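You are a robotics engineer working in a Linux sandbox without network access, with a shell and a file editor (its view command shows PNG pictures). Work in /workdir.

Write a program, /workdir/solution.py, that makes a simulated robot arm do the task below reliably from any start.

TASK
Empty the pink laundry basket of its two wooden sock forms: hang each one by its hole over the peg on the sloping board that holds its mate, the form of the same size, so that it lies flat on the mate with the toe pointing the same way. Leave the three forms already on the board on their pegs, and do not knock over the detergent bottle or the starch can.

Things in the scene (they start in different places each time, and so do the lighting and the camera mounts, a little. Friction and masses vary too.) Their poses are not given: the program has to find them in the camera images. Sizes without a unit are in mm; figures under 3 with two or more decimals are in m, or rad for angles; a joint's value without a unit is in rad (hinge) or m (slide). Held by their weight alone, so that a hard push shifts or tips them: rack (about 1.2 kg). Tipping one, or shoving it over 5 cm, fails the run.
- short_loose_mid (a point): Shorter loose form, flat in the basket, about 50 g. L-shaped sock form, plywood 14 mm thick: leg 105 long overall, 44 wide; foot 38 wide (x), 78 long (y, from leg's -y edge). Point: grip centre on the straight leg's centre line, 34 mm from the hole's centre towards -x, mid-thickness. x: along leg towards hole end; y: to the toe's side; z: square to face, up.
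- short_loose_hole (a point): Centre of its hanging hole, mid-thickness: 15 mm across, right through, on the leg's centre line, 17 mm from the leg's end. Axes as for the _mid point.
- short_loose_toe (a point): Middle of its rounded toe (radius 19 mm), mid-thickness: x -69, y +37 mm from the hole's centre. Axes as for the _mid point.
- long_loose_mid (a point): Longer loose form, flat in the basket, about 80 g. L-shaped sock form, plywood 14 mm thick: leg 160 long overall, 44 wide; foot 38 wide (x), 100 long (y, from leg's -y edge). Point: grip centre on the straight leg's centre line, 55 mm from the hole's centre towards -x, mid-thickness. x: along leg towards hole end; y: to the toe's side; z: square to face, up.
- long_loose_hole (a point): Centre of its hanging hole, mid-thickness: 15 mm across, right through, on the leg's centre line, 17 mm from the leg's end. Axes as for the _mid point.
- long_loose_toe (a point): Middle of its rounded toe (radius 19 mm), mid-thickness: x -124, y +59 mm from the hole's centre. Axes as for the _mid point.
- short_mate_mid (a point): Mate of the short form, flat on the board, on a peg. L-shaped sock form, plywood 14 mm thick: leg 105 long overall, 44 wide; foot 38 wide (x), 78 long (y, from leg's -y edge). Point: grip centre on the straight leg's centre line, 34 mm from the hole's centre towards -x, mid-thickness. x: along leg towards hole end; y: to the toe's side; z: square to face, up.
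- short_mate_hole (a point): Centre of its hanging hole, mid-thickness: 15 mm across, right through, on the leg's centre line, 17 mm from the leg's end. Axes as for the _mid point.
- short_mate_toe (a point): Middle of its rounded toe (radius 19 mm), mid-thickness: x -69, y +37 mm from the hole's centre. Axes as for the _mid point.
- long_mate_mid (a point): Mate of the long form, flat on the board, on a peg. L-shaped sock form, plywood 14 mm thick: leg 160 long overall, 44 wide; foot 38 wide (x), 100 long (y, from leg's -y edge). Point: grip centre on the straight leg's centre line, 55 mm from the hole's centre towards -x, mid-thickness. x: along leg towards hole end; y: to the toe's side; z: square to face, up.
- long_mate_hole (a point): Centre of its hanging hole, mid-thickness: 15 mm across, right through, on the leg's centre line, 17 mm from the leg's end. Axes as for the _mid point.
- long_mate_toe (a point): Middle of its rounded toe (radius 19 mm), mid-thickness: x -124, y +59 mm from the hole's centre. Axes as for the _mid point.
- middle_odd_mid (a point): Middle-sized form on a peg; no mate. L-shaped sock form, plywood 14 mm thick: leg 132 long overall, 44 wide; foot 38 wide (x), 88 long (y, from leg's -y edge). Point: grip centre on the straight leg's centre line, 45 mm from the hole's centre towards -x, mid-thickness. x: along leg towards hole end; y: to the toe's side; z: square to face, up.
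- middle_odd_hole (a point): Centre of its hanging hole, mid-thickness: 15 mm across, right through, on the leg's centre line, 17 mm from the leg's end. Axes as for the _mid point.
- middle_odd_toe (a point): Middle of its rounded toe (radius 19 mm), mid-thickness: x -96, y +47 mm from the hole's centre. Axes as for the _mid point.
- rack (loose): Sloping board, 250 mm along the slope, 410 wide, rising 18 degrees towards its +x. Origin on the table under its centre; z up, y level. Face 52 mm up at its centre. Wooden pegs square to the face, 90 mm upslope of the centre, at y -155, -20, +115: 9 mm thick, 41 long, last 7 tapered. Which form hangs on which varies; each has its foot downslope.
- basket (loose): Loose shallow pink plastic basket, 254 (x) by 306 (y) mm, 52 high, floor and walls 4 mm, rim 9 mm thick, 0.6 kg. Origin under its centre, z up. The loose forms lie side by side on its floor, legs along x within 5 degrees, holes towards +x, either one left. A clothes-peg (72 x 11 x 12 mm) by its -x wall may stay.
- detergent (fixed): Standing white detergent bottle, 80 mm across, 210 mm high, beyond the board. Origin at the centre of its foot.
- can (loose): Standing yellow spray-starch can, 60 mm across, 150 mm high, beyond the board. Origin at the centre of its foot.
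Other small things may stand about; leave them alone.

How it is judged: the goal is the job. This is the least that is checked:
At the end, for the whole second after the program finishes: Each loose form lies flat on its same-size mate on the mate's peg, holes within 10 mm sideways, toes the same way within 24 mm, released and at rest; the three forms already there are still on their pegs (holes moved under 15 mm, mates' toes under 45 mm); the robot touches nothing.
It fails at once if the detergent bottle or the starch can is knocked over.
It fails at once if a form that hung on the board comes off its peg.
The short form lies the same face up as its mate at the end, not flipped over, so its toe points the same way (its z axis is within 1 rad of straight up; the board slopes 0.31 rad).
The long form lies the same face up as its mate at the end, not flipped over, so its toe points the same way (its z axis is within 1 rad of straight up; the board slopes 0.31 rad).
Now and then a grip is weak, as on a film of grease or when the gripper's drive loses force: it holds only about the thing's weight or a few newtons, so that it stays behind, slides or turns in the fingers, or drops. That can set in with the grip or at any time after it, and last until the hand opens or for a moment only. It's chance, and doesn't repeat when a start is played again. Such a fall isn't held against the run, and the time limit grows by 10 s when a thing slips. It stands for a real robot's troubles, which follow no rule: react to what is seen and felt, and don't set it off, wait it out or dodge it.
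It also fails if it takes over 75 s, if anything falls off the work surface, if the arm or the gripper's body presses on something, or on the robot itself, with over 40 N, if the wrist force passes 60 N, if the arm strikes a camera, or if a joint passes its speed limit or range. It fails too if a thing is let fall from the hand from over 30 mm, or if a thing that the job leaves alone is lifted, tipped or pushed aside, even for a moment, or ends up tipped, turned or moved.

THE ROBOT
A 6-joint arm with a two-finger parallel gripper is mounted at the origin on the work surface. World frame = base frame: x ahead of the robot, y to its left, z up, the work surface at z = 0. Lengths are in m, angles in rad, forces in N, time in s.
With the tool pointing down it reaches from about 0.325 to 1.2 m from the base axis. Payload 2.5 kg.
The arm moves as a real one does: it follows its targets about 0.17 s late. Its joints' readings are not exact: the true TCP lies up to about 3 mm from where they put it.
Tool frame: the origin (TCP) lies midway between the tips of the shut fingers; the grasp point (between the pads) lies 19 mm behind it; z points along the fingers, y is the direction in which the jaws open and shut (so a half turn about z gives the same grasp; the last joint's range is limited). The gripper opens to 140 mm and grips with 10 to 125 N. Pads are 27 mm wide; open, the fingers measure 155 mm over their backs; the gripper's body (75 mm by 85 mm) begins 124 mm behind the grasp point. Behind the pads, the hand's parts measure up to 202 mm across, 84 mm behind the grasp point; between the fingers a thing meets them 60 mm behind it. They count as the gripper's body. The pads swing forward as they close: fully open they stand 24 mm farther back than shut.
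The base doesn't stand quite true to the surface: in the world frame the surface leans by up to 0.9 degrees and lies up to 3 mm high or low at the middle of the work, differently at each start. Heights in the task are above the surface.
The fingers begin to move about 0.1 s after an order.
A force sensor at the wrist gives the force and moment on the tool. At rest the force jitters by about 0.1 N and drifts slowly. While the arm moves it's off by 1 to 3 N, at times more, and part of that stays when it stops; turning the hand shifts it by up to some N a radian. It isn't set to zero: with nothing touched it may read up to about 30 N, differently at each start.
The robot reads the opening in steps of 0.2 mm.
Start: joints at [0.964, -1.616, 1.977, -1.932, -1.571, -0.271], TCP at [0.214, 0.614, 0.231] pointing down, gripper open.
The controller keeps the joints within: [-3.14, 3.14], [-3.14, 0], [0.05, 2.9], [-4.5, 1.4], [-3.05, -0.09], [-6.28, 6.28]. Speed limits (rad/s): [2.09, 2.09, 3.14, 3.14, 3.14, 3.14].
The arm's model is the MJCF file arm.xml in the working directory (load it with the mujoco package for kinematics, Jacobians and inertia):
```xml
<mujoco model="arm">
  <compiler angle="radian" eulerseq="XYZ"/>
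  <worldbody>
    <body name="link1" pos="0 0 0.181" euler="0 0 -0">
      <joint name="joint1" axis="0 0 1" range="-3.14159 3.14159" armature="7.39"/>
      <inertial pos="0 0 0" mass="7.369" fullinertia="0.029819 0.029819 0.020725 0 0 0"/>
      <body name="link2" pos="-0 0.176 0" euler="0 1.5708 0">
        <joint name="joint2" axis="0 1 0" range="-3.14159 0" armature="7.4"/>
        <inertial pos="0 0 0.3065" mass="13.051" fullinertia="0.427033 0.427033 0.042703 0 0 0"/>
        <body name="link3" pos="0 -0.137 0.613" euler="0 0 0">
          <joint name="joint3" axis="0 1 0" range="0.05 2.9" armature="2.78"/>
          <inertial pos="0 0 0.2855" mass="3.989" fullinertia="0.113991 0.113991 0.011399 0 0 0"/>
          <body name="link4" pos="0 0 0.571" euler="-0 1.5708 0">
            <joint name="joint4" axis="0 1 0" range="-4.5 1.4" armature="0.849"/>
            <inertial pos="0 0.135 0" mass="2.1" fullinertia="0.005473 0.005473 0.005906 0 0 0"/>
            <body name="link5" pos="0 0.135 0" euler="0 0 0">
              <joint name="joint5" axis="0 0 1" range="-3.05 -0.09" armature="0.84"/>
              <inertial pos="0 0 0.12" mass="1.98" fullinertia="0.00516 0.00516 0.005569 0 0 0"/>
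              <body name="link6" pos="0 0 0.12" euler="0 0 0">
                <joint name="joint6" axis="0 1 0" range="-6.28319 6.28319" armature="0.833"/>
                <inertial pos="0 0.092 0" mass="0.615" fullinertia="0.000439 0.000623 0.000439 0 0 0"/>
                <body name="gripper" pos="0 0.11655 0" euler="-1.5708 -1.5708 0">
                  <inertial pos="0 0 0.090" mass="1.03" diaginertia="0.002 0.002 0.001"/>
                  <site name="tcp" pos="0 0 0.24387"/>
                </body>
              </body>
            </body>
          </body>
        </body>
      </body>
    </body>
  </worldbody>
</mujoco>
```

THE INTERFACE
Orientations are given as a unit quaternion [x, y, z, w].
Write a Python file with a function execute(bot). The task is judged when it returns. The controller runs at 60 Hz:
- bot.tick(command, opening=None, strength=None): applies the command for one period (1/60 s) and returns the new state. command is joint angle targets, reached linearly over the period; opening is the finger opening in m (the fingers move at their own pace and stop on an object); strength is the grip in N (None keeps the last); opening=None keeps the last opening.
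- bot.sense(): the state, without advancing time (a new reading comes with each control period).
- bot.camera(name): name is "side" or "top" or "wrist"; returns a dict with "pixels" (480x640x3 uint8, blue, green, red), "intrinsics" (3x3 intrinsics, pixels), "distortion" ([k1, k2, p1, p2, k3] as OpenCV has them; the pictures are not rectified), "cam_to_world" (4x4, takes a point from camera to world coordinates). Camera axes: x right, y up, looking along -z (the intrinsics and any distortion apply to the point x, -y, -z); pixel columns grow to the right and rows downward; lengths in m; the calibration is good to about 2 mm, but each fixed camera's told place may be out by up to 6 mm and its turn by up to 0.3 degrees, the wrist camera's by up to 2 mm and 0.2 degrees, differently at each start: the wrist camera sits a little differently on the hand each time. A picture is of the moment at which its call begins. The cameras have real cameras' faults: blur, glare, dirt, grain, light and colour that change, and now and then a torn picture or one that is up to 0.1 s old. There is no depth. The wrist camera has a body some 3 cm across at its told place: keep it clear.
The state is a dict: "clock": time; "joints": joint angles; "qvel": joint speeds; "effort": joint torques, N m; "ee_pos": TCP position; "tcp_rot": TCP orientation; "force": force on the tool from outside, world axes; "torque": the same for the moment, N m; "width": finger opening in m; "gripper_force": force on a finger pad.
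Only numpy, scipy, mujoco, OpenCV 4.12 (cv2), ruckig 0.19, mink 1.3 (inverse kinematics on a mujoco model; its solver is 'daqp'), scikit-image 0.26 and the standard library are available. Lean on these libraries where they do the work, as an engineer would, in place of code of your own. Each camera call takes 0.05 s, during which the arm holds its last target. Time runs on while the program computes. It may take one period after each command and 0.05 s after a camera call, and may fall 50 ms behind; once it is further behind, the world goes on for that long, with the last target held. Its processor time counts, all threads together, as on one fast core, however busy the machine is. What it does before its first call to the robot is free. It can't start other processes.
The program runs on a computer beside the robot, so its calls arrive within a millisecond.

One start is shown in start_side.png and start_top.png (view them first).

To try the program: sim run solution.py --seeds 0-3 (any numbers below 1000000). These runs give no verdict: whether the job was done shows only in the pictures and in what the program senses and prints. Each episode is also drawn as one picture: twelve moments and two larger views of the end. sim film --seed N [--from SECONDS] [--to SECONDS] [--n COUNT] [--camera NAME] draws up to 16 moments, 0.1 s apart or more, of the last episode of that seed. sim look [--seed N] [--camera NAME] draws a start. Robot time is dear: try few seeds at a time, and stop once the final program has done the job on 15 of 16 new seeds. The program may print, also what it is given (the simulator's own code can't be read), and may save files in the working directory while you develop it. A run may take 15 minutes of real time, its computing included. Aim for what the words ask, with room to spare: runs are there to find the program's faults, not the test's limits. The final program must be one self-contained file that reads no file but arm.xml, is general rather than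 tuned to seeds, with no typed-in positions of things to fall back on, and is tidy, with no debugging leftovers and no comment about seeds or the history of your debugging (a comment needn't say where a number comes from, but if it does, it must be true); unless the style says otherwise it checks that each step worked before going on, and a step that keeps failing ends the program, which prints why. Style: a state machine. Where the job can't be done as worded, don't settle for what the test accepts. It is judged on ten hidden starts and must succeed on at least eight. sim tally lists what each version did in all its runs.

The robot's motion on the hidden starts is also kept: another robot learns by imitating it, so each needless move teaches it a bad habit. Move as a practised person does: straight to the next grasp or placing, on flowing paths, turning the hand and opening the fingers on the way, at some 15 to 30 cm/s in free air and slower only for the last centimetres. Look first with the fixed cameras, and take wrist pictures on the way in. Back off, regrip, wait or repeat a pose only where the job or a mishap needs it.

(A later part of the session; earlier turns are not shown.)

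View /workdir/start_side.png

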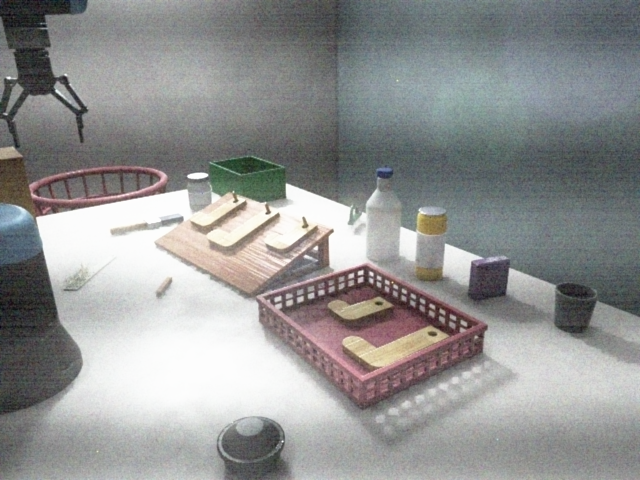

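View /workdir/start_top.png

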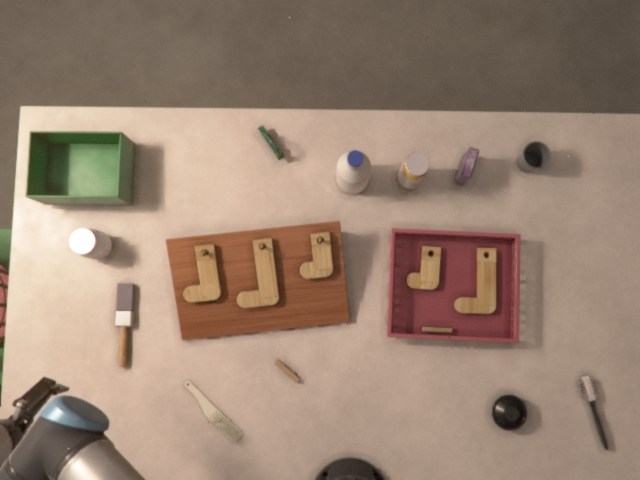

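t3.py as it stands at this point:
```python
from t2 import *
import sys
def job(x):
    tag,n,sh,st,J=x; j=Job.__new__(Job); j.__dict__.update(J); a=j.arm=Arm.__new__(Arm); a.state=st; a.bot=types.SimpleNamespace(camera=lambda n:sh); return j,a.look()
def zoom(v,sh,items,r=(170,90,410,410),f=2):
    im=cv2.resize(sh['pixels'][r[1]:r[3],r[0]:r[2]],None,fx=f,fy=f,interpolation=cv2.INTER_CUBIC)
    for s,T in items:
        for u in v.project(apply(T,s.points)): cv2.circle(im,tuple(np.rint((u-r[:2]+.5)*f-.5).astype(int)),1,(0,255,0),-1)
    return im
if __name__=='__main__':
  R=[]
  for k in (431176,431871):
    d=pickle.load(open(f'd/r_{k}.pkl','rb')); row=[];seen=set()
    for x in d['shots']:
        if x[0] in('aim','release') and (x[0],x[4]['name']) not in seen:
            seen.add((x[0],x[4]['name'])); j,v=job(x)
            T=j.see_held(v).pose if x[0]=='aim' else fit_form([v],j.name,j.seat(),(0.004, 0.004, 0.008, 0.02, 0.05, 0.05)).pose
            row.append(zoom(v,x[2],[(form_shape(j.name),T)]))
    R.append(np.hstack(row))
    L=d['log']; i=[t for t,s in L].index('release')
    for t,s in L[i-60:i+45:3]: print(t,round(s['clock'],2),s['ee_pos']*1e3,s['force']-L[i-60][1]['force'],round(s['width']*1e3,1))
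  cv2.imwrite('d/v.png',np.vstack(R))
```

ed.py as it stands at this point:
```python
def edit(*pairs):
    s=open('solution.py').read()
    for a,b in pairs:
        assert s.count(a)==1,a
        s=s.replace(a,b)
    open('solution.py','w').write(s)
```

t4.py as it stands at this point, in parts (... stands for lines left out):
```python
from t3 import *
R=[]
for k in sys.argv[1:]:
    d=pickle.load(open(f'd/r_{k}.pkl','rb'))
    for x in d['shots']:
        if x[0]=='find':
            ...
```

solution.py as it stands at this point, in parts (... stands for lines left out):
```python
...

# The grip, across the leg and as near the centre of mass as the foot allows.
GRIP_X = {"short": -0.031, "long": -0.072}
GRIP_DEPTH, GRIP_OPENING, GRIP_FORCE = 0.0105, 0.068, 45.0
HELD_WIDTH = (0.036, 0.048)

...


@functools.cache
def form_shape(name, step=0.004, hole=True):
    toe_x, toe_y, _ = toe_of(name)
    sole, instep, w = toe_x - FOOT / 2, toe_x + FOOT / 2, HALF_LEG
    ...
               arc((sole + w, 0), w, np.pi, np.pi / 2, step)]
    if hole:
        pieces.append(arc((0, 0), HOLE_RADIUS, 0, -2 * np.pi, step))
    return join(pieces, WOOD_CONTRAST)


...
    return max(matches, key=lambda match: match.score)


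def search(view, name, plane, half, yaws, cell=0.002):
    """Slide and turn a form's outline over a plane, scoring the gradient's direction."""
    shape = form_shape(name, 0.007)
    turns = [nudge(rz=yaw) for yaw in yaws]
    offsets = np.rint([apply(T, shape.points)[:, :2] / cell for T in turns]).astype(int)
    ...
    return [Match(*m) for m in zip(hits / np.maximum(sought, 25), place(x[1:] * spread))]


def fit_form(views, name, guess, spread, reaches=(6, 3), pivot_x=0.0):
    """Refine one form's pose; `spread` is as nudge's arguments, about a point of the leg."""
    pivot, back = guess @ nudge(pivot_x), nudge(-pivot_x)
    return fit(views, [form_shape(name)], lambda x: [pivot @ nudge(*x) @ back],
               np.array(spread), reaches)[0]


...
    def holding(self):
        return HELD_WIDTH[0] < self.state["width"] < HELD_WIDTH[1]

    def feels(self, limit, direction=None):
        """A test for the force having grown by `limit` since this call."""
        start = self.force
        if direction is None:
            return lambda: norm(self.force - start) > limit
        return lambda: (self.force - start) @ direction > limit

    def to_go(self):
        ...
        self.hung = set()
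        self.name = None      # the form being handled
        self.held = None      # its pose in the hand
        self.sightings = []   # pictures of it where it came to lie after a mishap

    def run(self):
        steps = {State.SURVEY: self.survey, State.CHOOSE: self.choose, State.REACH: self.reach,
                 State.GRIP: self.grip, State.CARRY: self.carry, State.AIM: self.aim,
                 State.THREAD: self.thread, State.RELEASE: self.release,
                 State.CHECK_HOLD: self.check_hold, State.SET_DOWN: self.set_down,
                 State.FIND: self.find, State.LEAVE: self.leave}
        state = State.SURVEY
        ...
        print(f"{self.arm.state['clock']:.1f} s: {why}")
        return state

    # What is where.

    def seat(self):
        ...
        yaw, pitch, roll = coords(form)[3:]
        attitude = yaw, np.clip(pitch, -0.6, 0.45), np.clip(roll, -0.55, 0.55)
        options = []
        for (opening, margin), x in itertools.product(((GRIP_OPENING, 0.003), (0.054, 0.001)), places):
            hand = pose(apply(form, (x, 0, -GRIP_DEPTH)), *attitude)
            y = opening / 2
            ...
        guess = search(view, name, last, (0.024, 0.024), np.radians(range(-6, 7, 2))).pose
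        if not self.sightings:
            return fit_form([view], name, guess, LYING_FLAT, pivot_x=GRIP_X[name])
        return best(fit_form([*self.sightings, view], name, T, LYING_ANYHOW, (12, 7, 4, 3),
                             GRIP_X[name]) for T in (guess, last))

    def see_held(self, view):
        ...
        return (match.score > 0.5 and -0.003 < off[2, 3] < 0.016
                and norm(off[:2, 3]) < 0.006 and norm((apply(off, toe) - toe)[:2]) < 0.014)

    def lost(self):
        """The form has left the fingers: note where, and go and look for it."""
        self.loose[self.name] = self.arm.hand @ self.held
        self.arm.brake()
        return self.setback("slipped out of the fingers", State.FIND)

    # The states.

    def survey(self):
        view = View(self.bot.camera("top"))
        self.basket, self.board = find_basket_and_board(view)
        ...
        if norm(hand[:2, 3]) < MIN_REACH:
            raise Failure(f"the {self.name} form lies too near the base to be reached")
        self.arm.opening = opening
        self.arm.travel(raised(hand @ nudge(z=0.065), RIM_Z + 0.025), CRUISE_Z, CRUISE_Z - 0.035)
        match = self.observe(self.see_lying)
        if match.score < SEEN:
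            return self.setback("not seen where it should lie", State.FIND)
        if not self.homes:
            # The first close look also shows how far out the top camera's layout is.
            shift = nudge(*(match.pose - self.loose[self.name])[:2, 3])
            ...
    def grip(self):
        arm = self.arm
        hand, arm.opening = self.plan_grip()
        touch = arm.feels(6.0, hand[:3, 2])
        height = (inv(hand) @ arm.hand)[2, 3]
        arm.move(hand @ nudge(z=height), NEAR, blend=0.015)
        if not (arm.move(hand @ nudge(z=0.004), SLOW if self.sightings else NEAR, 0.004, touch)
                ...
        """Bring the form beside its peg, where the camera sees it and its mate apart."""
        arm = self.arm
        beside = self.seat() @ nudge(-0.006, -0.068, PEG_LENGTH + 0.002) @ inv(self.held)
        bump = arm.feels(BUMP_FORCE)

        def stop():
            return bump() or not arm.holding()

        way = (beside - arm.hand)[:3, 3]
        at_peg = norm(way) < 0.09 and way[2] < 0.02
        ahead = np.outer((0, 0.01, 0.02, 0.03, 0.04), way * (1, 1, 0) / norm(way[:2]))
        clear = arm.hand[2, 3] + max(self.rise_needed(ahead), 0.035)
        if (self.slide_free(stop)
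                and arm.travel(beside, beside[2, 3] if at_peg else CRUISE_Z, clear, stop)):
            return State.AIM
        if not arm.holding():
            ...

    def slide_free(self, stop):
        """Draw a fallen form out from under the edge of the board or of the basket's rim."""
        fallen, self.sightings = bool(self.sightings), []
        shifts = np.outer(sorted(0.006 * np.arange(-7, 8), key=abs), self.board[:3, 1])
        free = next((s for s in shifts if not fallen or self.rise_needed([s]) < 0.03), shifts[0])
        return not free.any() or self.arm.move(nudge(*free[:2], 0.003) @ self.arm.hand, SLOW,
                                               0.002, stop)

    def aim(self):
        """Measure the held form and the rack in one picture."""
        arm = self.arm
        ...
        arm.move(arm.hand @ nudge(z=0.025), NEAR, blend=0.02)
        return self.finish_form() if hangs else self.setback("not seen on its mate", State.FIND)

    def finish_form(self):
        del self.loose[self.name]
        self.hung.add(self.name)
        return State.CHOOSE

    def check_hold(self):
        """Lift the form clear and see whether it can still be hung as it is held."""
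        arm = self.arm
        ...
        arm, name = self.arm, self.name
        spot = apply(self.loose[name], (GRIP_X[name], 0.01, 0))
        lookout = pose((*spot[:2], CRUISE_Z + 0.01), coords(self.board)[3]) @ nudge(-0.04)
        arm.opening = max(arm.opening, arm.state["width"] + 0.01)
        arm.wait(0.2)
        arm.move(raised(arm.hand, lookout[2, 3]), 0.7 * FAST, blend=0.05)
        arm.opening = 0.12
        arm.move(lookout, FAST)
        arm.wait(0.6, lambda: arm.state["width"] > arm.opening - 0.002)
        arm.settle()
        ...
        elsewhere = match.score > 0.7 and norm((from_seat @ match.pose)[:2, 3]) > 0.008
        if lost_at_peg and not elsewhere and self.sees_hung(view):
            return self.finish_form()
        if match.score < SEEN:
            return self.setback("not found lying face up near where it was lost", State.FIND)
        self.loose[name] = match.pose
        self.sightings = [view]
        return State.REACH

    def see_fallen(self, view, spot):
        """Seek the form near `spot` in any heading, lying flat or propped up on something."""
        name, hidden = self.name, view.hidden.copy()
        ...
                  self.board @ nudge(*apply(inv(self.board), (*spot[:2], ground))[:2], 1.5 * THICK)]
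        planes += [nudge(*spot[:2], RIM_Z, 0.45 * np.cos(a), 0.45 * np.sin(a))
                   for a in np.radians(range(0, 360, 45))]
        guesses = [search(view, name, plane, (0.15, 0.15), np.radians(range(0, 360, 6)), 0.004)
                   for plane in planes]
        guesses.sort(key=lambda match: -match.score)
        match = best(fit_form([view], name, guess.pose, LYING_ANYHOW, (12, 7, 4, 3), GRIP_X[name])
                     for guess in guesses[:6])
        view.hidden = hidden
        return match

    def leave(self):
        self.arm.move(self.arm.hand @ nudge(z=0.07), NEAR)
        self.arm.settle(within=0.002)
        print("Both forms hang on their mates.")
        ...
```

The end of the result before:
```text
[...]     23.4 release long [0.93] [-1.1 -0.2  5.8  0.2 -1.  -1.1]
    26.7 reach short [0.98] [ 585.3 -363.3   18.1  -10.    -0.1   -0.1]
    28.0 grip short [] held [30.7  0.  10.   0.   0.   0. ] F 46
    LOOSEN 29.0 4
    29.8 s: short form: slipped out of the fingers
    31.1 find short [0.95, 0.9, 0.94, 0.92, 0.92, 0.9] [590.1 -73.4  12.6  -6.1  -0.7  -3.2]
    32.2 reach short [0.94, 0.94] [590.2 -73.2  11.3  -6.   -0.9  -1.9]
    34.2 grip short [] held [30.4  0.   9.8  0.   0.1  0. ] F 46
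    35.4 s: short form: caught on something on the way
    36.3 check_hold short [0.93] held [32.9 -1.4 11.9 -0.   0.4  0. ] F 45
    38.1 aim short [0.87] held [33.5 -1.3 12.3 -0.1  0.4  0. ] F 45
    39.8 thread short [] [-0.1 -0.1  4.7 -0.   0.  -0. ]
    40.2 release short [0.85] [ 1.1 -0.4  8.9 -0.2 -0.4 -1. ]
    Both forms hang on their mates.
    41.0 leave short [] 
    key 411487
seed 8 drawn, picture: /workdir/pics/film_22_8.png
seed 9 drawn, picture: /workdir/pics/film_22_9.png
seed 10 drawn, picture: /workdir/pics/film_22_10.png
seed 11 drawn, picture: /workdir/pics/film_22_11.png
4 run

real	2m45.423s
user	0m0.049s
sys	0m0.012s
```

```bash
cd /workdir; python t4.py 453022 438779 465455 411487 >/dev/null; cat > ends.py <<'E'
import cv2,sys,numpy as np
R=[]
for f in sys.argv[1:]:
    im=cv2.imread(f); R.append(np.hstack([im[675:1125,:600],cv2.resize(im[825:1005,730:1090],(600,300),interpolation=cv2.INTER_CUBIC).repeat(1,0).copy().__array__() if 0 else np.vstack([cv2.resize(im[830:1000,730:1120],(360,157)),cv2.resize(im[520:650,975:1135],(360,293),interpolation=cv2.INTER_CUBIC)])]))
    cv2.putText(R[-1],f[5:],(200,20),0,.6,(0,0,255),2)
if len(R)%2: R.append(R[0]*0)
cv2.imwrite('d/e.png',np.vstack([np.hstack(R[i:i+2]) for i in range(0,len(R),2)]))
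E
python ends.py pics/film_22_{8,9,10,11}.png
python - <<'E'
from t3 import *
d=pickle.load(open('d/r_411487.pkl','rb'))
for t,s in d['log'][::3]:
    if 34.1<s['clock']<35.7 or 5.4<s['clock']<6.1: print(t,round(s['clock'],2),s['ee_pos']*1e3,s['force'],round(s['width']*1e3,1),round(s['gripper_force'],1))
x=[x for x in d['shots'] if x[0]=='check_hold'][0]; J=x[4]; print(c(J['board']),c(J['basket']),c(inv(J['board'])@J['loose']['short']),c(inv(J['basket'])@J['loose']['short']))
E
```

View /workdir/d/v.png

View /workdir/d/e.png

```text
grip 5.42 [ 534.8 -207.4    6.2] [-4.5  3.2 -3. ] 58.0 0.0
grip 5.47 [ 534.8 -207.4    6.1] [-5.2  3.  -1.6] 45.6 0.9
grip 5.52 [ 535.2 -207.8    6.4] [-5.6  4.   2. ] 41.3 45.3
carry 5.57 [ 535.2 -207.7    6.3] [-6.   4.   5.5] 41.3 45.6
carry 5.62 [ 535.2 -207.8    6.4] [-6.1  4.1  5.8] 41.3 45.6
carry 5.67 [ 535.2 -207.7    6.4] [-4.   2.9  0.3] 41.3 45.5
carry 5.72 [ 535.  -207.6    6.4] [-4.8  2.7 -4.1] 41.3 45.2
carry 5.77 [ 534.7 -207.4    7.1] [-4.8  2.5 -4.5] 43.4 8.4
carry 5.82 [ 534.6 -207.3    8.9] [-4.5  2.3 -4.4] 43.7 4.2
carry 5.87 [ 534.6 -207.3   12.3] [-4.3  2.6 -4. ] 43.7 3.5
carry 5.92 [ 534.5 -207.3   17.5] [-3.8  3.7 -4.5] 42.8 0.0
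find 5.97 [ 534.6 -207.3   24.6] [-4.8  2.8 -4.7] 24.4 0.0
find 6.02 [ 534.8 -207.4   32.8] [-4.7  2.5 -2.9] 4.3 0.0
find 6.07 [ 535.1 -207.7   40. ] [-4.5  3.  -0.5] 2.8 0.0
grip 34.14 [559.4 -70.3   0.7] [-4.6  2.8 -3. ] 48.1 0.0
grip 34.19 [559.9 -70.6   1. ] [-6.   4.5 10.3] 41.5 46.3
grip 34.24 [560.  -70.6   1. ] [-7.5  4.3 10.1] 41.5 46.1
carry 34.29 [560.  -70.6   0.9] [-7.3  4.3 10. ] 41.5 46.1
carry 34.34 [560.  -70.6   0.9] [-7.   4.1  8.9] 41.5 46.0
carry 34.39 [560.  -70.6   1. ] [-3.7  2.9 -0.5] 41.5 45.2
carry 34.44 [559.6 -70.4   1.3] [-4.8  3.4 -4.1] 41.5 44.9
carry 34.49 [559.3 -70.3   2.6] [-5.   3.2 -4. ] 41.5 44.9
carry 34.54 [559.2 -70.2   5.4] [-4.6  3.2 -3.5] 41.5 44.9
carry 34.59 [559.1 -70.2  10. ] [-5.5  2.8 -4.6] 41.5 44.9
carry 34.64 [559.1 -70.2  16.4] [-5.5  3.1 -4.7] 41.5 44.9
carry 34.69 [559.3 -70.3  24.5] [-5.3  4.6 -4.7] 41.5 44.9
carry 34.74 [559.4 -70.3  33.8] [-4.7  4.2 -4.7] 41.5 44.9
carry 34.79 [559.6 -70.4  44. ] [-3.4  3.7 -4.4] 41.5 44.9
carry 34.84 [559.7 -70.4  54.6] [-3.6  3.  -3.2] 41.5 44.9
carry 34.89 [559.8 -70.1  65.5] [-4.   1.6 -3.8] 41.5 44.9
carry 34.94 [559.9 -69.3  76.5] [-3.9  2.1 -3.7] 41.5 44.9
carry 34.99 [559.9 -67.4  87.7] [-2.9  2.6 -4.3] 41.5 44.9
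carry 35.04 [559.9 -63.9  98.7] [-3.9  2.9 -3.3] 41.5 44.9
carry 35.09 [559.8 -58.7 109.3] [-4.1  2.3 -2.4] 41.5 44.9
carry 35.14 [559.7 -51.3 119. ] [-4.4  2.1 -3. ] 41.5 44.9
carry 35.19 [559.6 -42.1 127.2] [-5.1  3.4 -4.3] 41.5 44.9
carry 35.24 [559.3 -31.1 133.6] [-4.3  3.6 -2.4] 41.5 44.9
carry 35.29 [559.  -18.9 138.2] [-3.9  2.6 -1.5] 41.5 44.9
carry 35.34 [558.6  -6.  141.1] [-5.   2.  -4.5] 41.5 44.9
carry 35.39 [558.1   7.5 142.8] [-5.3  2.2 -4.8] 41.5 44.9
check_hold 35.44 [557.7  21.1 143.8] [-5.3  3.1 -4.2] 41.5 44.9
check_hold 35.49 [557.3  28.8 143.9] [-6.3 12.5 -3.8] 41.5 44.9
check_hold 35.54 [557.3  25.9 143.7] [-4.   4.8 -4.6] 41.5 44.9
check_hold 35.59 [557.7  21.2 144. ] [-4.7  2.6 -4.6] 41.5 44.9
check_hold 35.64 [557.8  17.6 145. ] [-4.9  2.2 -3.8] 41.5 44.9
check_hold 35.69 [557.8  15.2 147.2] [-4.6  2.9 -4.5] 41.5 44.9
[515.  228.5  44.4  -5.6 -19.2   0.1] [ 516.5 -264.1   52.   -10.     0.     0. ] [  87.4 -293.1  -65.2   -0.5   18.4   -2.1] [ 39.4 200.7 -40.7   4.   -0.9  -1.9]
```

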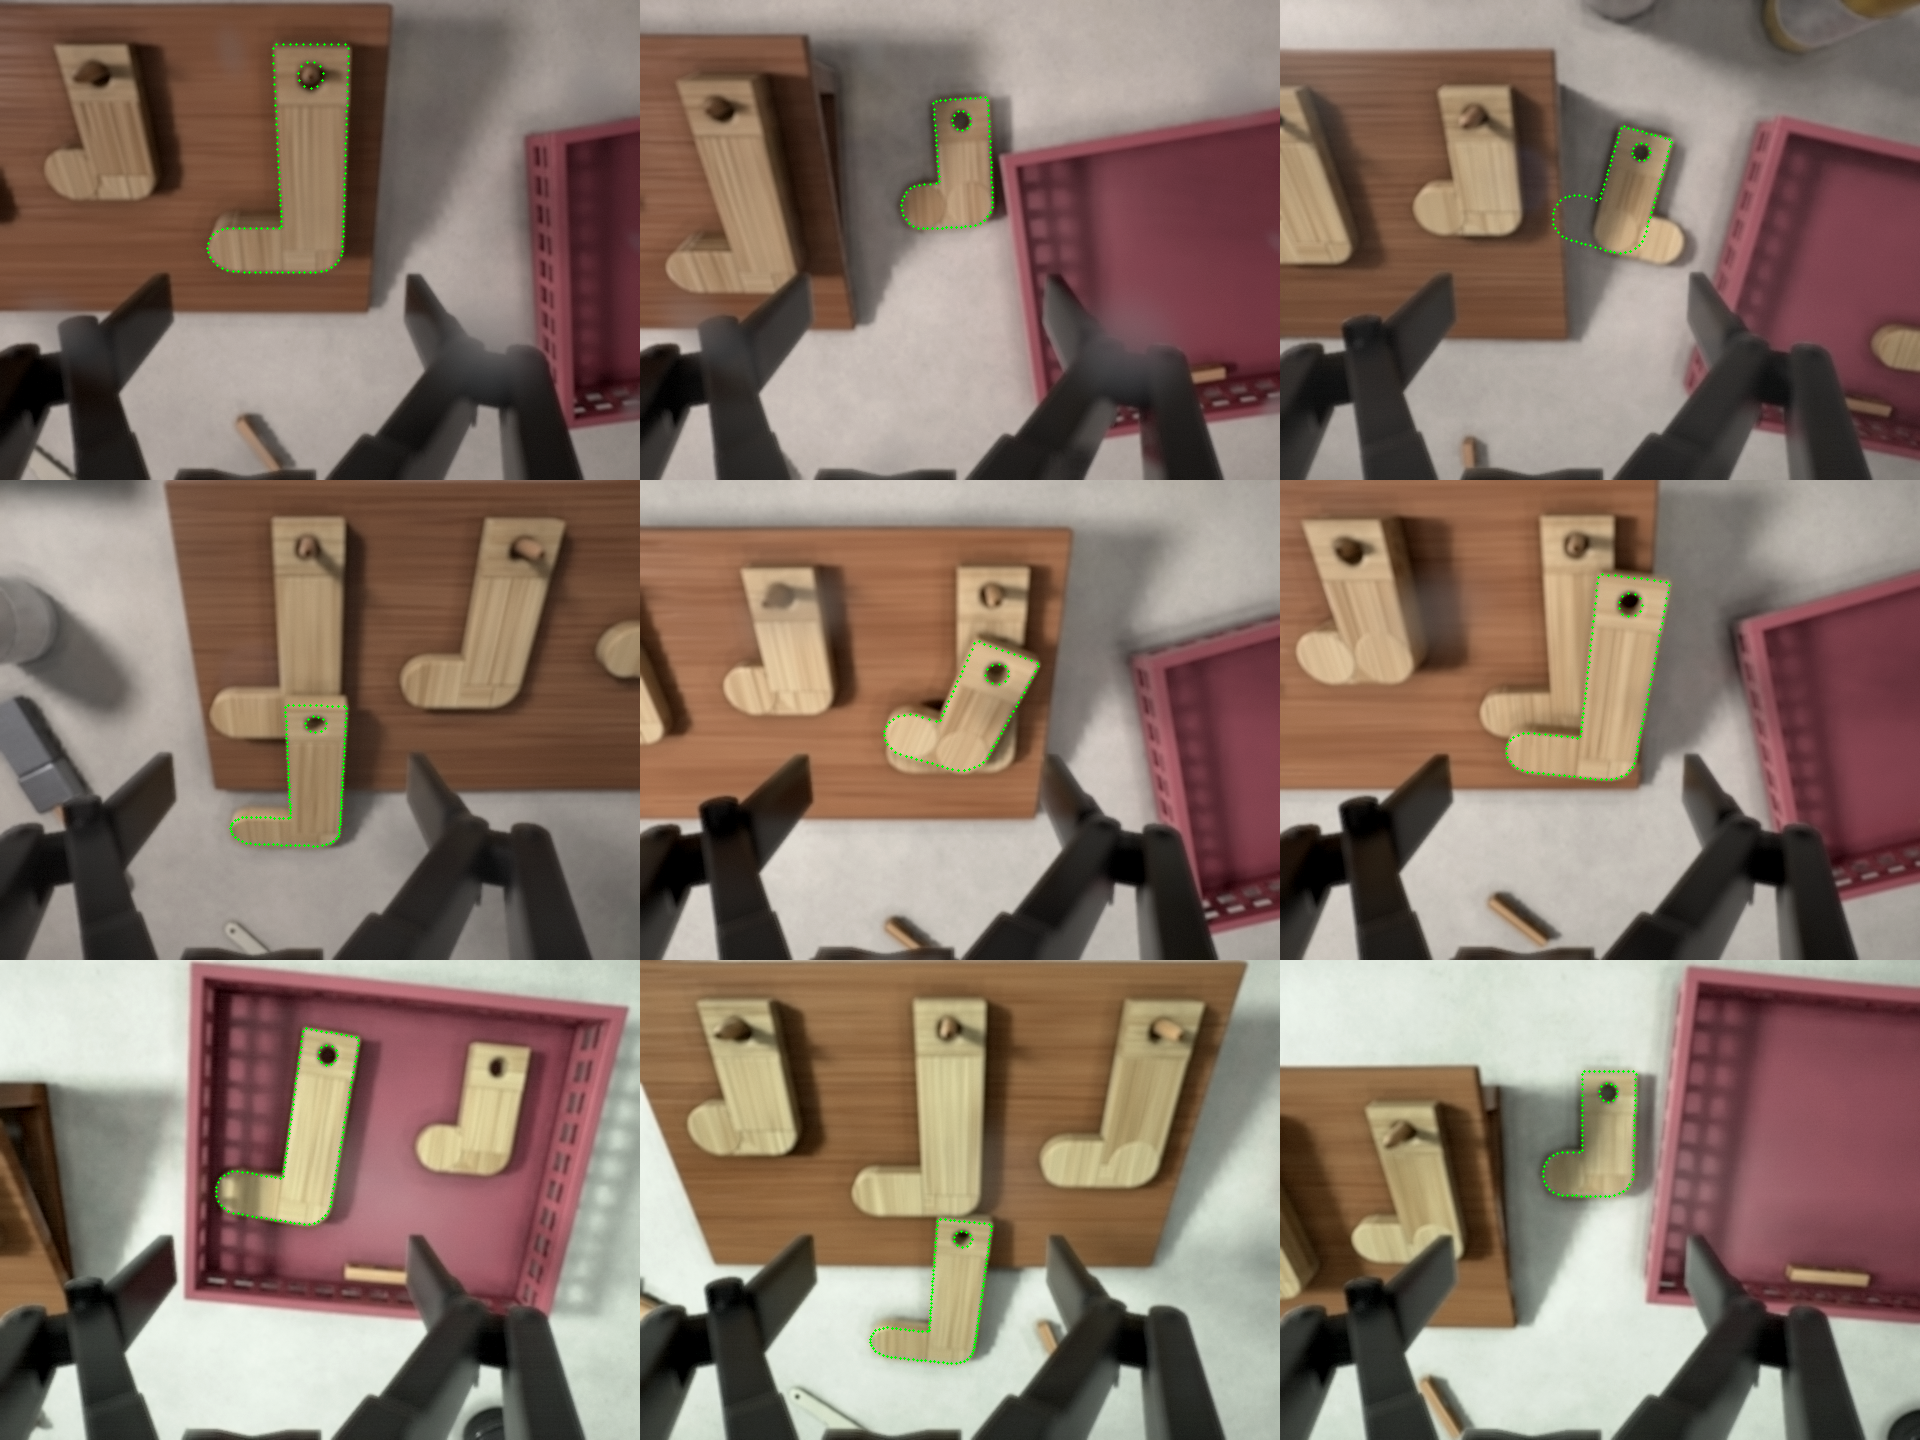

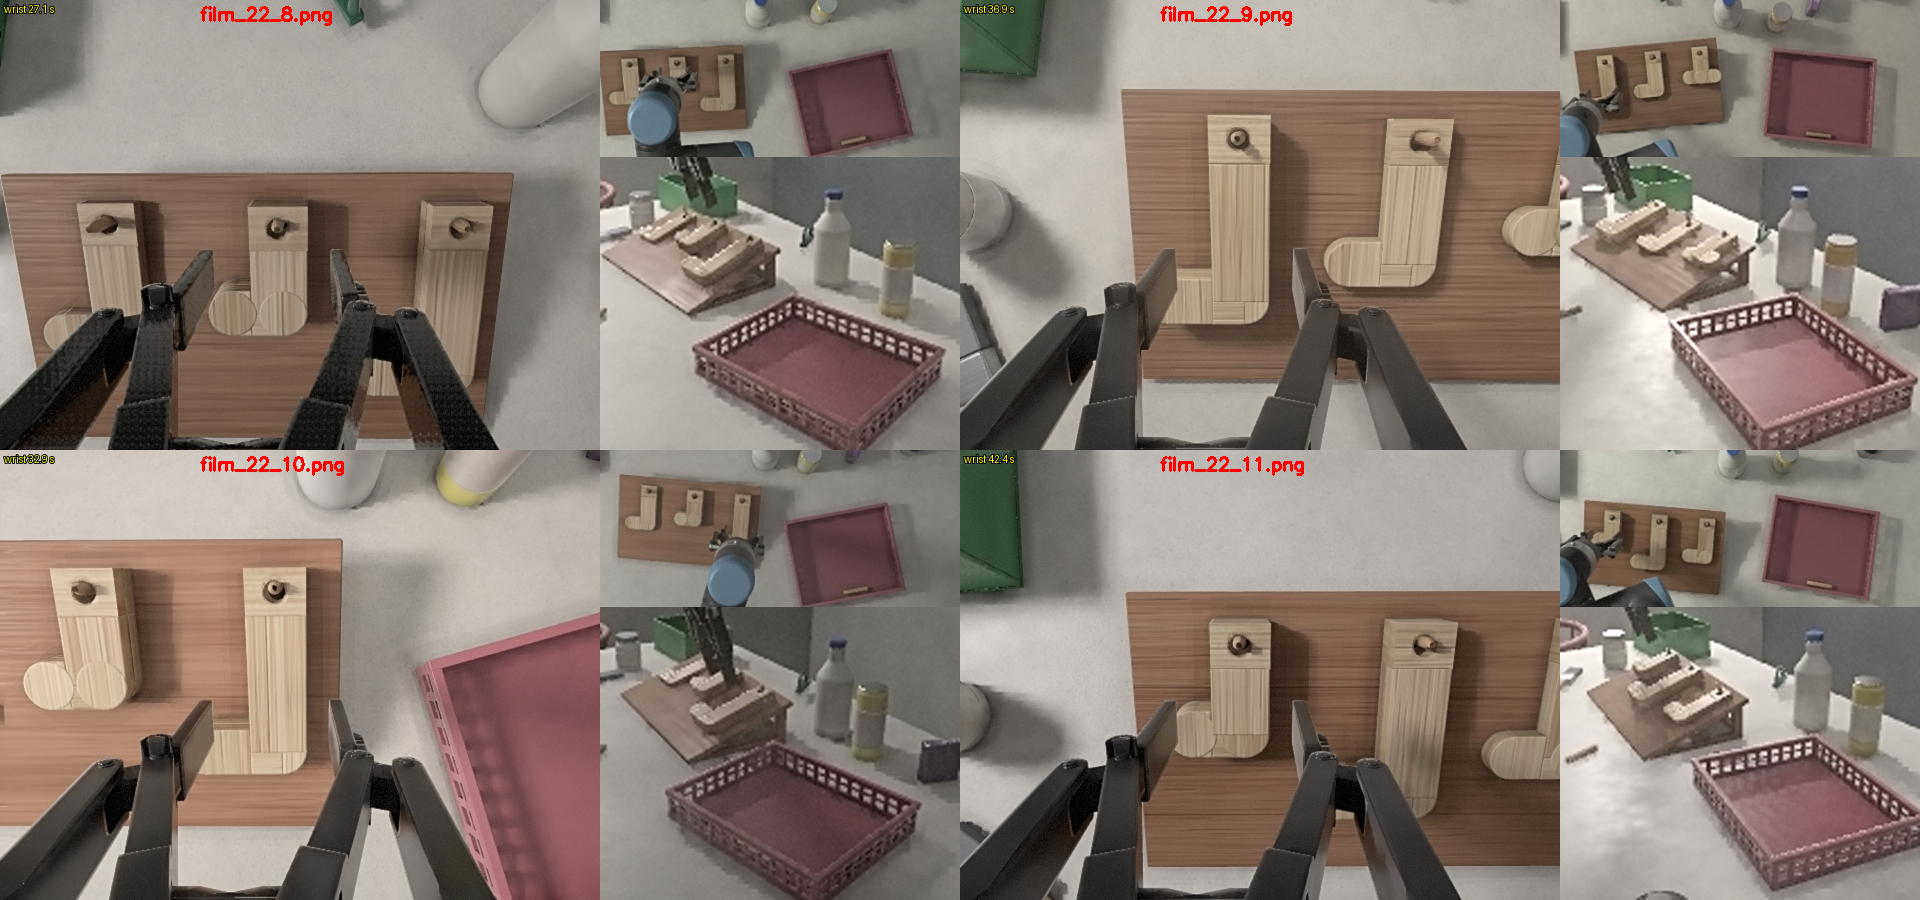

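```bash
cd /workdir; python - <<'E'
from ed import edit
edit(
(", hole=True):",", hole=True, face_down=False):"),
('''    return join(pieces, WOOD_CONTRAST)''','''    if face_down:
        pieces = [(points * (1, -1), normals * (1, -1)) for points, normals in pieces]
    return join(pieces, WOOD_CONTRAST)'''),
("yaws, cell=0.002):","yaws, cell=0.002, face_down=False):"),
("form_shape(name, 0.007)","form_shape(name, 0.007, face_down=face_down)"),
("pivot_x=0.0):","pivot_x=0.0, face_down=False):"),
('''    return fit(views, [form_shape(name)], lambda x: [pivot @ nudge(*x) @ back],
               np.array(spread), reaches)[0]''','''    return fit(views, [form_shape(name, face_down=face_down)],
               lambda x: [pivot @ nudge(*x) @ back], np.array(spread), reaches)[0]'''),
("def see_fallen(self, view, spot):","def see_fallen(self, view, spot, face_down=False):"),
('''        guesses = [search(view, name, plane, (0.15, 0.15), np.radians(range(0, 360, 6)), 0.004)
                   for plane in planes]''','''        yaws = np.radians(range(0, 360, 6))
        guesses = [search(view, name, plane, (0.16, 0.16), yaws, 0.004, face_down)
                   for plane in planes]'''),
('''(12, 7, 4, 3), GRIP_X[name])
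                     for guess in guesses[:6])''','''(12, 7, 4, 3),
                              GRIP_X[name], face_down) for guess in guesses[:6])'''),
('''        if match.score < SEEN:
            return self.setback("not found lying face up near where it was lost", State.FIND)
''','''        if match.score < 0.85 and self.see_fallen(view, spot, True).score > max(match.score, SEEN):
            return self.setback("lies face down and cannot be turned over", State.FIND)
        if match.score < SEEN:
            return self.setback("not found near where it was lost", State.FIND)
'''),
('max(arm.opening, arm.state["width"] + 0.01)','max(arm.opening, TIGHT_OPENING)'),
("(0.054, 0.001)), places):","(TIGHT_OPENING, 0.001)), places):"),
('''        for (opening, margin), x in itertools.product(((GRIP_OPENING, 0.003), (TIGHT_OPENING, 0.001)), places):''','''        openings = (GRIP_OPENING, 0.003), (TIGHT_OPENING, 0.001)
        for (opening, margin), x in itertools.product(openings, places):'''),
("GRIP_DEPTH, GRIP_OPENING, GRIP_FORCE = 0.0105, 0.068, 45.0","GRIP_DEPTH, GRIP_FORCE = 0.0105, 45.0\nGRIP_OPENING, TIGHT_OPENING, LOOKOUT_OPENING = 0.068, 0.054, 0.12"),
("arm.opening = 0.12\n","arm.opening = LOOKOUT_OPENING\n"),
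('''    def feels(self, limit, direction=None):
        """A test for the force having grown by `limit` since this call."""
        start = self.force
        if direction is None:
            return lambda: norm(self.force - start) > limit
''','''    def feels(self, limit, direction):
        """A test for the force along `direction` having grown by `limit` since this call."""
        start = self.force
'''),
('''        bump = arm.feels(BUMP_FORCE)

        def stop():
            return bump() or not arm.holding()
''','''        start = arm.hand[:3, 3]

        def stop():
            # Until the hand is under way, the closed pads press the form on its support.
            under_way = norm(arm.state["ee_pos"] - start) > 0.003
            bumped = under_way and norm(arm.force - self.free_force) > BUMP_FORCE
            return bumped or not arm.holding()
'''),
('''        touch = arm.feels(6.0, hand[:3, 2])
''','''        self.free_force = arm.force
        touch = arm.feels(6.0, hand[:3, 2])
'''),
('''after a mishap

''','''after a mishap
        self.free_force = None  # the wrist's reading just before it was gripped

'''),
('''        """The form has left the fingers: note where, and go and look for it."""
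        self.loose[self.name] = self.arm.hand @ self.held
        self.arm.brake()
''','''        """The form has left the fingers: reach for it again, or note where to look for it."""
        self.arm.brake()
        here = self.arm.hand @ self.held
        if not self.sightings and norm((here - self.loose[self.name])[:3, 3]) < 0.035:
            return self.setback("stayed behind", State.REACH)
        self.loose[self.name] = here
'''),
('''        fallen, self.sightings = bool(self.sightings), []
        shifts = np.outer(sorted(0.006 * np.arange(-7, 8), key=abs), self.board[:3, 1])
        free = next((s for s in shifts if not fallen or self.rise_needed([s]) < 0.03), shifts[0])
        return not free.any() or self.arm.move(nudge(*free[:2], 0.003) @ self.arm.hand, SLOW,
                                               0.002, stop)
''','''        shifts = np.outer(sorted(0.006 * np.arange(-7, 8), key=abs), self.board[:3, 1])
        free = next((s for s in shifts if self.rise_needed([s]) < 0.03), shifts[0])
        if not free.any():
            return True
        return self.arm.move(nudge(*free[:2], 0.003) @ self.arm.hand, SLOW, 0.002, stop)
'''),
("if (self.slide_free(stop)\n","if ((not self.sightings or self.slide_free(stop))\n"),
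('''        self.arm.travel(raised(hand @ nudge(z=0.065), RIM_Z + 0.025), CRUISE_Z, CRUISE_Z - 0.035)
''','''        hover = raised(hand @ nudge(z=0.065), RIM_Z + 0.025)
        height = CRUISE_Z if norm((hover - self.arm.hand)[:2, 3]) > 0.02 else hover[2, 3]
        self.arm.travel(hover, height, height - 0.035)
'''),
("nudge(z=0.07), NEAR","nudge(z=0.04), NEAR"),
)
s=open('solution.py').read()
a=s.index("    def see_fallen"); b=s.index("    def leave"); blk=s[a:b]; s=s[:a]+s[b:]
s=s.replace("    def lost(self)",blk+"    # The states.\n\n@@    def lost(self)")
a=s.index("@@"); b=s.index("    # The states.\n\n    def survey"); lost=s[a+2:b]; s=s[:a]+s[b+len("    # The states.\n\n"):]
a=s.index("    def finish_form"); b=s.index("    def check_hold"); ff=s[a:b]; s=s[:a]+s[b:]
s=s.replace("    # What is where.",lost+ff+"    # What is where.")
open('solution.py','w').write(s)
E
python - <<'E'
from t3 import *
for k in (453022,438779,465455,411487,466335):
    for x in pickle.load(open(f'd/r_{k}.pkl','rb'))['shots']:
        if x[0]=='find':
            j,v=job(x); spot=apply(j.loose[j.name],(GRIP_X[j.name],.01,0)); print(k,j.name,round(j.see_fallen(v,spot).score,2),round(j.see_fallen(v,spot,True).score,2))
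E
cat > hook3.py <<'E'

_rng=np.random.default_rng(); _done=set()
_pg,_g,_aim,_us=Job.plan_grip,Job.grip,Job.aim,Job.hold_is_usable
def g(self):
    first=('g',self.name) not in _done; _done.add(('g',self.name))
    if not first: return _g(self)
    th=_rng.choice([-.4,-.2,.12,.28]); print('PITCHED',np.degrees(-th))
    self.plan_grip=lambda:(_pg(self)[0]@nudge(0.002,z=.002,ry=th),GRIP_OPENING)
    r=_g(self); del self.plan_grip; self.held=pose((-GRIP_X[self.name],0,.01)); return r
def aim(self):
    r=_aim(self)
    if r is State.THREAD and ('a',self.name) not in _done:
        _done.add(('a',self.name)); a=_rng.uniform(0,6.28); e=_rng.choice([.005,.009]); print('AIMERR',e,a); self.board=self.board@nudge(e*np.cos(a),e*np.sin(a))
    return r
Job.grip,Job.aim=g,aim
E
cat solution.py wrap.py hook3.py > dev.py; sim run dev.py --seeds 12-14; time sim look --seed 100 --camera top
```

```text
453022 long 1.0 0.5
453022 short 0.98 0.66
438779 short 0.58 0.99
438779 long 0.95 0.67
465455 short 0.97 0.46
465455 long 1.0 0.75
411487 long 1.0 0.81
411487 long 0.98 0.79
411487 short 0.95 0.64
466335 long 0.92 0.63
466335 short 0.8 0.68
seed 12: ran (28.92 s, 0.12 s of it while the program computed)
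  peaks (forces smoothed over 0.04 s; joint_speed as a share of its limit): {'wrist_N': 16.74, 'joint_speed': 0.31}
  printed:
    4.3 reach short [0.97] [ 608.5 -217.5   23.7    1.4   -0.1   -0.1]
    PITCHED 11.459155902616466
    5.9 grip short [] held [31.  0. 10.  0.  0.  0.] F 45
    AIMERR 0.009 4.952008319888257
    8.0 aim short [0.6, 0.91, 0.65, 0.86, 0.63, 0.88, 0.28] held [31.  -0.1  6.3 -0.7  9.2  0. ] F 44
    9.4 s: short form: stopped short on the peg
    9.4 thread short [] [-0.1 -0.3 41.5 -0.   0.1 -0. ]
    10.5 s: short form: not seen lying well in the fingers
    10.5 aim short [0.74, 0.73, 0.73, 0.76, 0.58, 0.82, 0.44] held [30.8  0.3  3.6  0.4 25.5  0.9] F 44
    11.4 check_hold short [0.72, 0.83, 0.83, 0.74, 0.83, 0.62, 0.62] held [30.1  0.3  3.5 -0.4 10.1 -0.1] F 44
    12.3 aim short [0.72, 0.81, 0.68, 0.86, 0.56, 0.79, 0.44] held [31.6 -0.1  7.8 -0.6  9.6 -0.9] F 44
    13.9 thread short [] [-0.1 -0.   7.4 -0.   0.  -0. ]
    14.3 release short [0.9] [-0.1 -0.7 10.7  0.5 -3.5 -1.8]
    17.1 reach long [1.0] [ 622.3 -352.3   22.9    4.5   -0.2   -0.2]
    PITCHED -6.875493541569878
    18.5 grip long [] held [72.  0. 10.  0.  0.  0.] F 45
    AIMERR 0.005 2.1826868652755445
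    21.6 aim long [0.86] held [70.3  0.3 14.7  0.1 -1.8  0. ] F 45
    23.7 s: long form: stopped short on the peg
    23.7 thread long [] [ 0.3  0.  40.  -0.  -0.  -0. ]
    24.8 aim long [0.72, 0.82, 0.82, 0.82, 0.54, 0.58, 0.22] held [69.3  0.3 20.4 -0.3 -7.8 -0.1] F 45
    26.5 thread long [] [-0.1  0.   3.1  0.   0.   0. ]
    27.0 release long [0.94] [ 0.9 -0.3  3.2  0.4  0.1 -1.2]
    Both forms hang on their mates.
    27.5 leave long [] 
    key 418214
seed 13: ran (37.41 s, 0.24 s of it while the program computed)
  peaks (forces smoothed over 0.04 s; joint_speed as a share of its limit): {'wrist_N': 25.12, 'joint_speed': 0.34}
  printed:
    4.2 reach long [1.0] [ 586.7 -203.7   20.9    5.5   -0.1   -0.1]
    PITCHED -16.04281826366305
    6.0 grip long [] held [72.  0. 10.  0.  0.  0.] F 45
    AIMERR 0.005 4.849255195660703
    9.1 aim long [0.53, 0.71, 0.96, 0.68, 0.96, 0.68, 0.39] held [ 66.2  -1.8  27.9  -0.7 -15.4  -0.5] F 44
    10.7 thread long [] [ 0.3  0.3  4.7  0.  -0.   0. ]
    11.2 release long [0.88] [ 1.3  0.9  5.2  0.7 -0.  -0.9]
    14.9 reach short [0.98] [ 622.  -336.9   20.8   13.7   -0.1   -0.2]
    PITCHED 22.918311805232932
    16.8 grip short [] held [31.  0. 10.  0.  0.  0.] F 44
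    19.2 s: short form: not seen lying well in the fingers
    19.2 aim short [0.45, 1.0, 0.63, 1.0, 0.45, 1.0, 0.41] held [28.3 -1.7 -3.9 -0.8 20.7  1. ] F 44
    20.1 s: short form: has turned too far in the fingers
    20.1 check_hold short [0.95] held [28.  -1.6 -4.3 -0.8 20.5  1. ] F 44
    25.5 set_down short [] 
    27.6 find short [1.0, 1.0, 1.0, 1.0, 1.0, 1.0] [ 619.5 -340.4   22.7   12.4   -1.1   -2.5]
    28.9 reach short [0.97, 0.98] [ 619.4 -340.3   19.7   12.4   -0.9   -1.5]
    30.8 grip short [] held [30.8  0.  10.   0.   0.   0. ] F 46
    AIMERR 0.005 3.0925331320487173
    33.3 aim short [1.0] held [32.6 -1.8 11.7 -0.1  0.5  0.1] F 45
    35.0 thread short [] [ 0.7 -0.1  4.3  0.  -0.1 -0. ]
    35.5 release short [0.94] [ 3.4 -0.4  8.8 -0.5 -1.  -1.8]
    Both forms hang on their mates.
    36.0 leave short [] 
    key 460669
seed 14: ran (19.45 s, 0.12 s of it while the program computed)
  peaks (forces smoothed over 0.04 s; joint_speed as a share of its limit): {'wrist_N': 14.97, 'joint_speed': 0.32}
  printed:
    4.3 reach short [0.97] [ 591.6 -206.4   20.5    8.7   -0.1   -0.1]
    PITCHED -16.04281826366305
    6.0 grip short [] held [31.  0. 10.  0.  0.  0.] F 45
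    AIMERR 0.009 3.0621335517959314
    8.5 aim short [0.59, 0.83, 0.8, 0.68, 0.62, 0.6, 0.24] held [ 33.4  -0.9  20.8   0.7 -12.   -2.4] F 44
    10.1 s: short form: stopped short on the peg
    10.1 thread short [] [ 0.1 -0.  40.6  0.  -0.  -0. ]
    11.1 aim short [0.83] held [ 34.2  -0.3  21.3   1.2 -12.4  -2.5] F 45
    12.7 s: short form: stopped short on the peg
    12.7 thread short [] [ 0. -0. 41.  0. -0.  0.]
    13.8 aim short [0.73, 0.8, 0.56, 0.8, 0.52, 0.57, 0.2] held [ 33.7  -0.2  20.7   1.3 -13.3  -2.5] F 45
    15.4 s: short form: stopped short on the peg
    15.4 thread short [] [ 0.  -0.  40.2  0.   0.  -0. ]
    16.5 aim short [0.83] held [ 34.5  -0.3  22.2   1.5 -13.6  -2.5] F 45
    Stopped short form: stopped short on the peg (4 times)
    key 434117
seed 12 drawn, picture: /workdir/pics/film_25_12.png
seed 13 drawn, picture: /workdir/pics/film_25_13.png
seed 14 drawn, picture: /workdir/pics/film_25_14.png
3 run
picture: /workdir/pics/look_1.png

real	0m6.328s
user	0m0.046s
sys	0m0.016s
```

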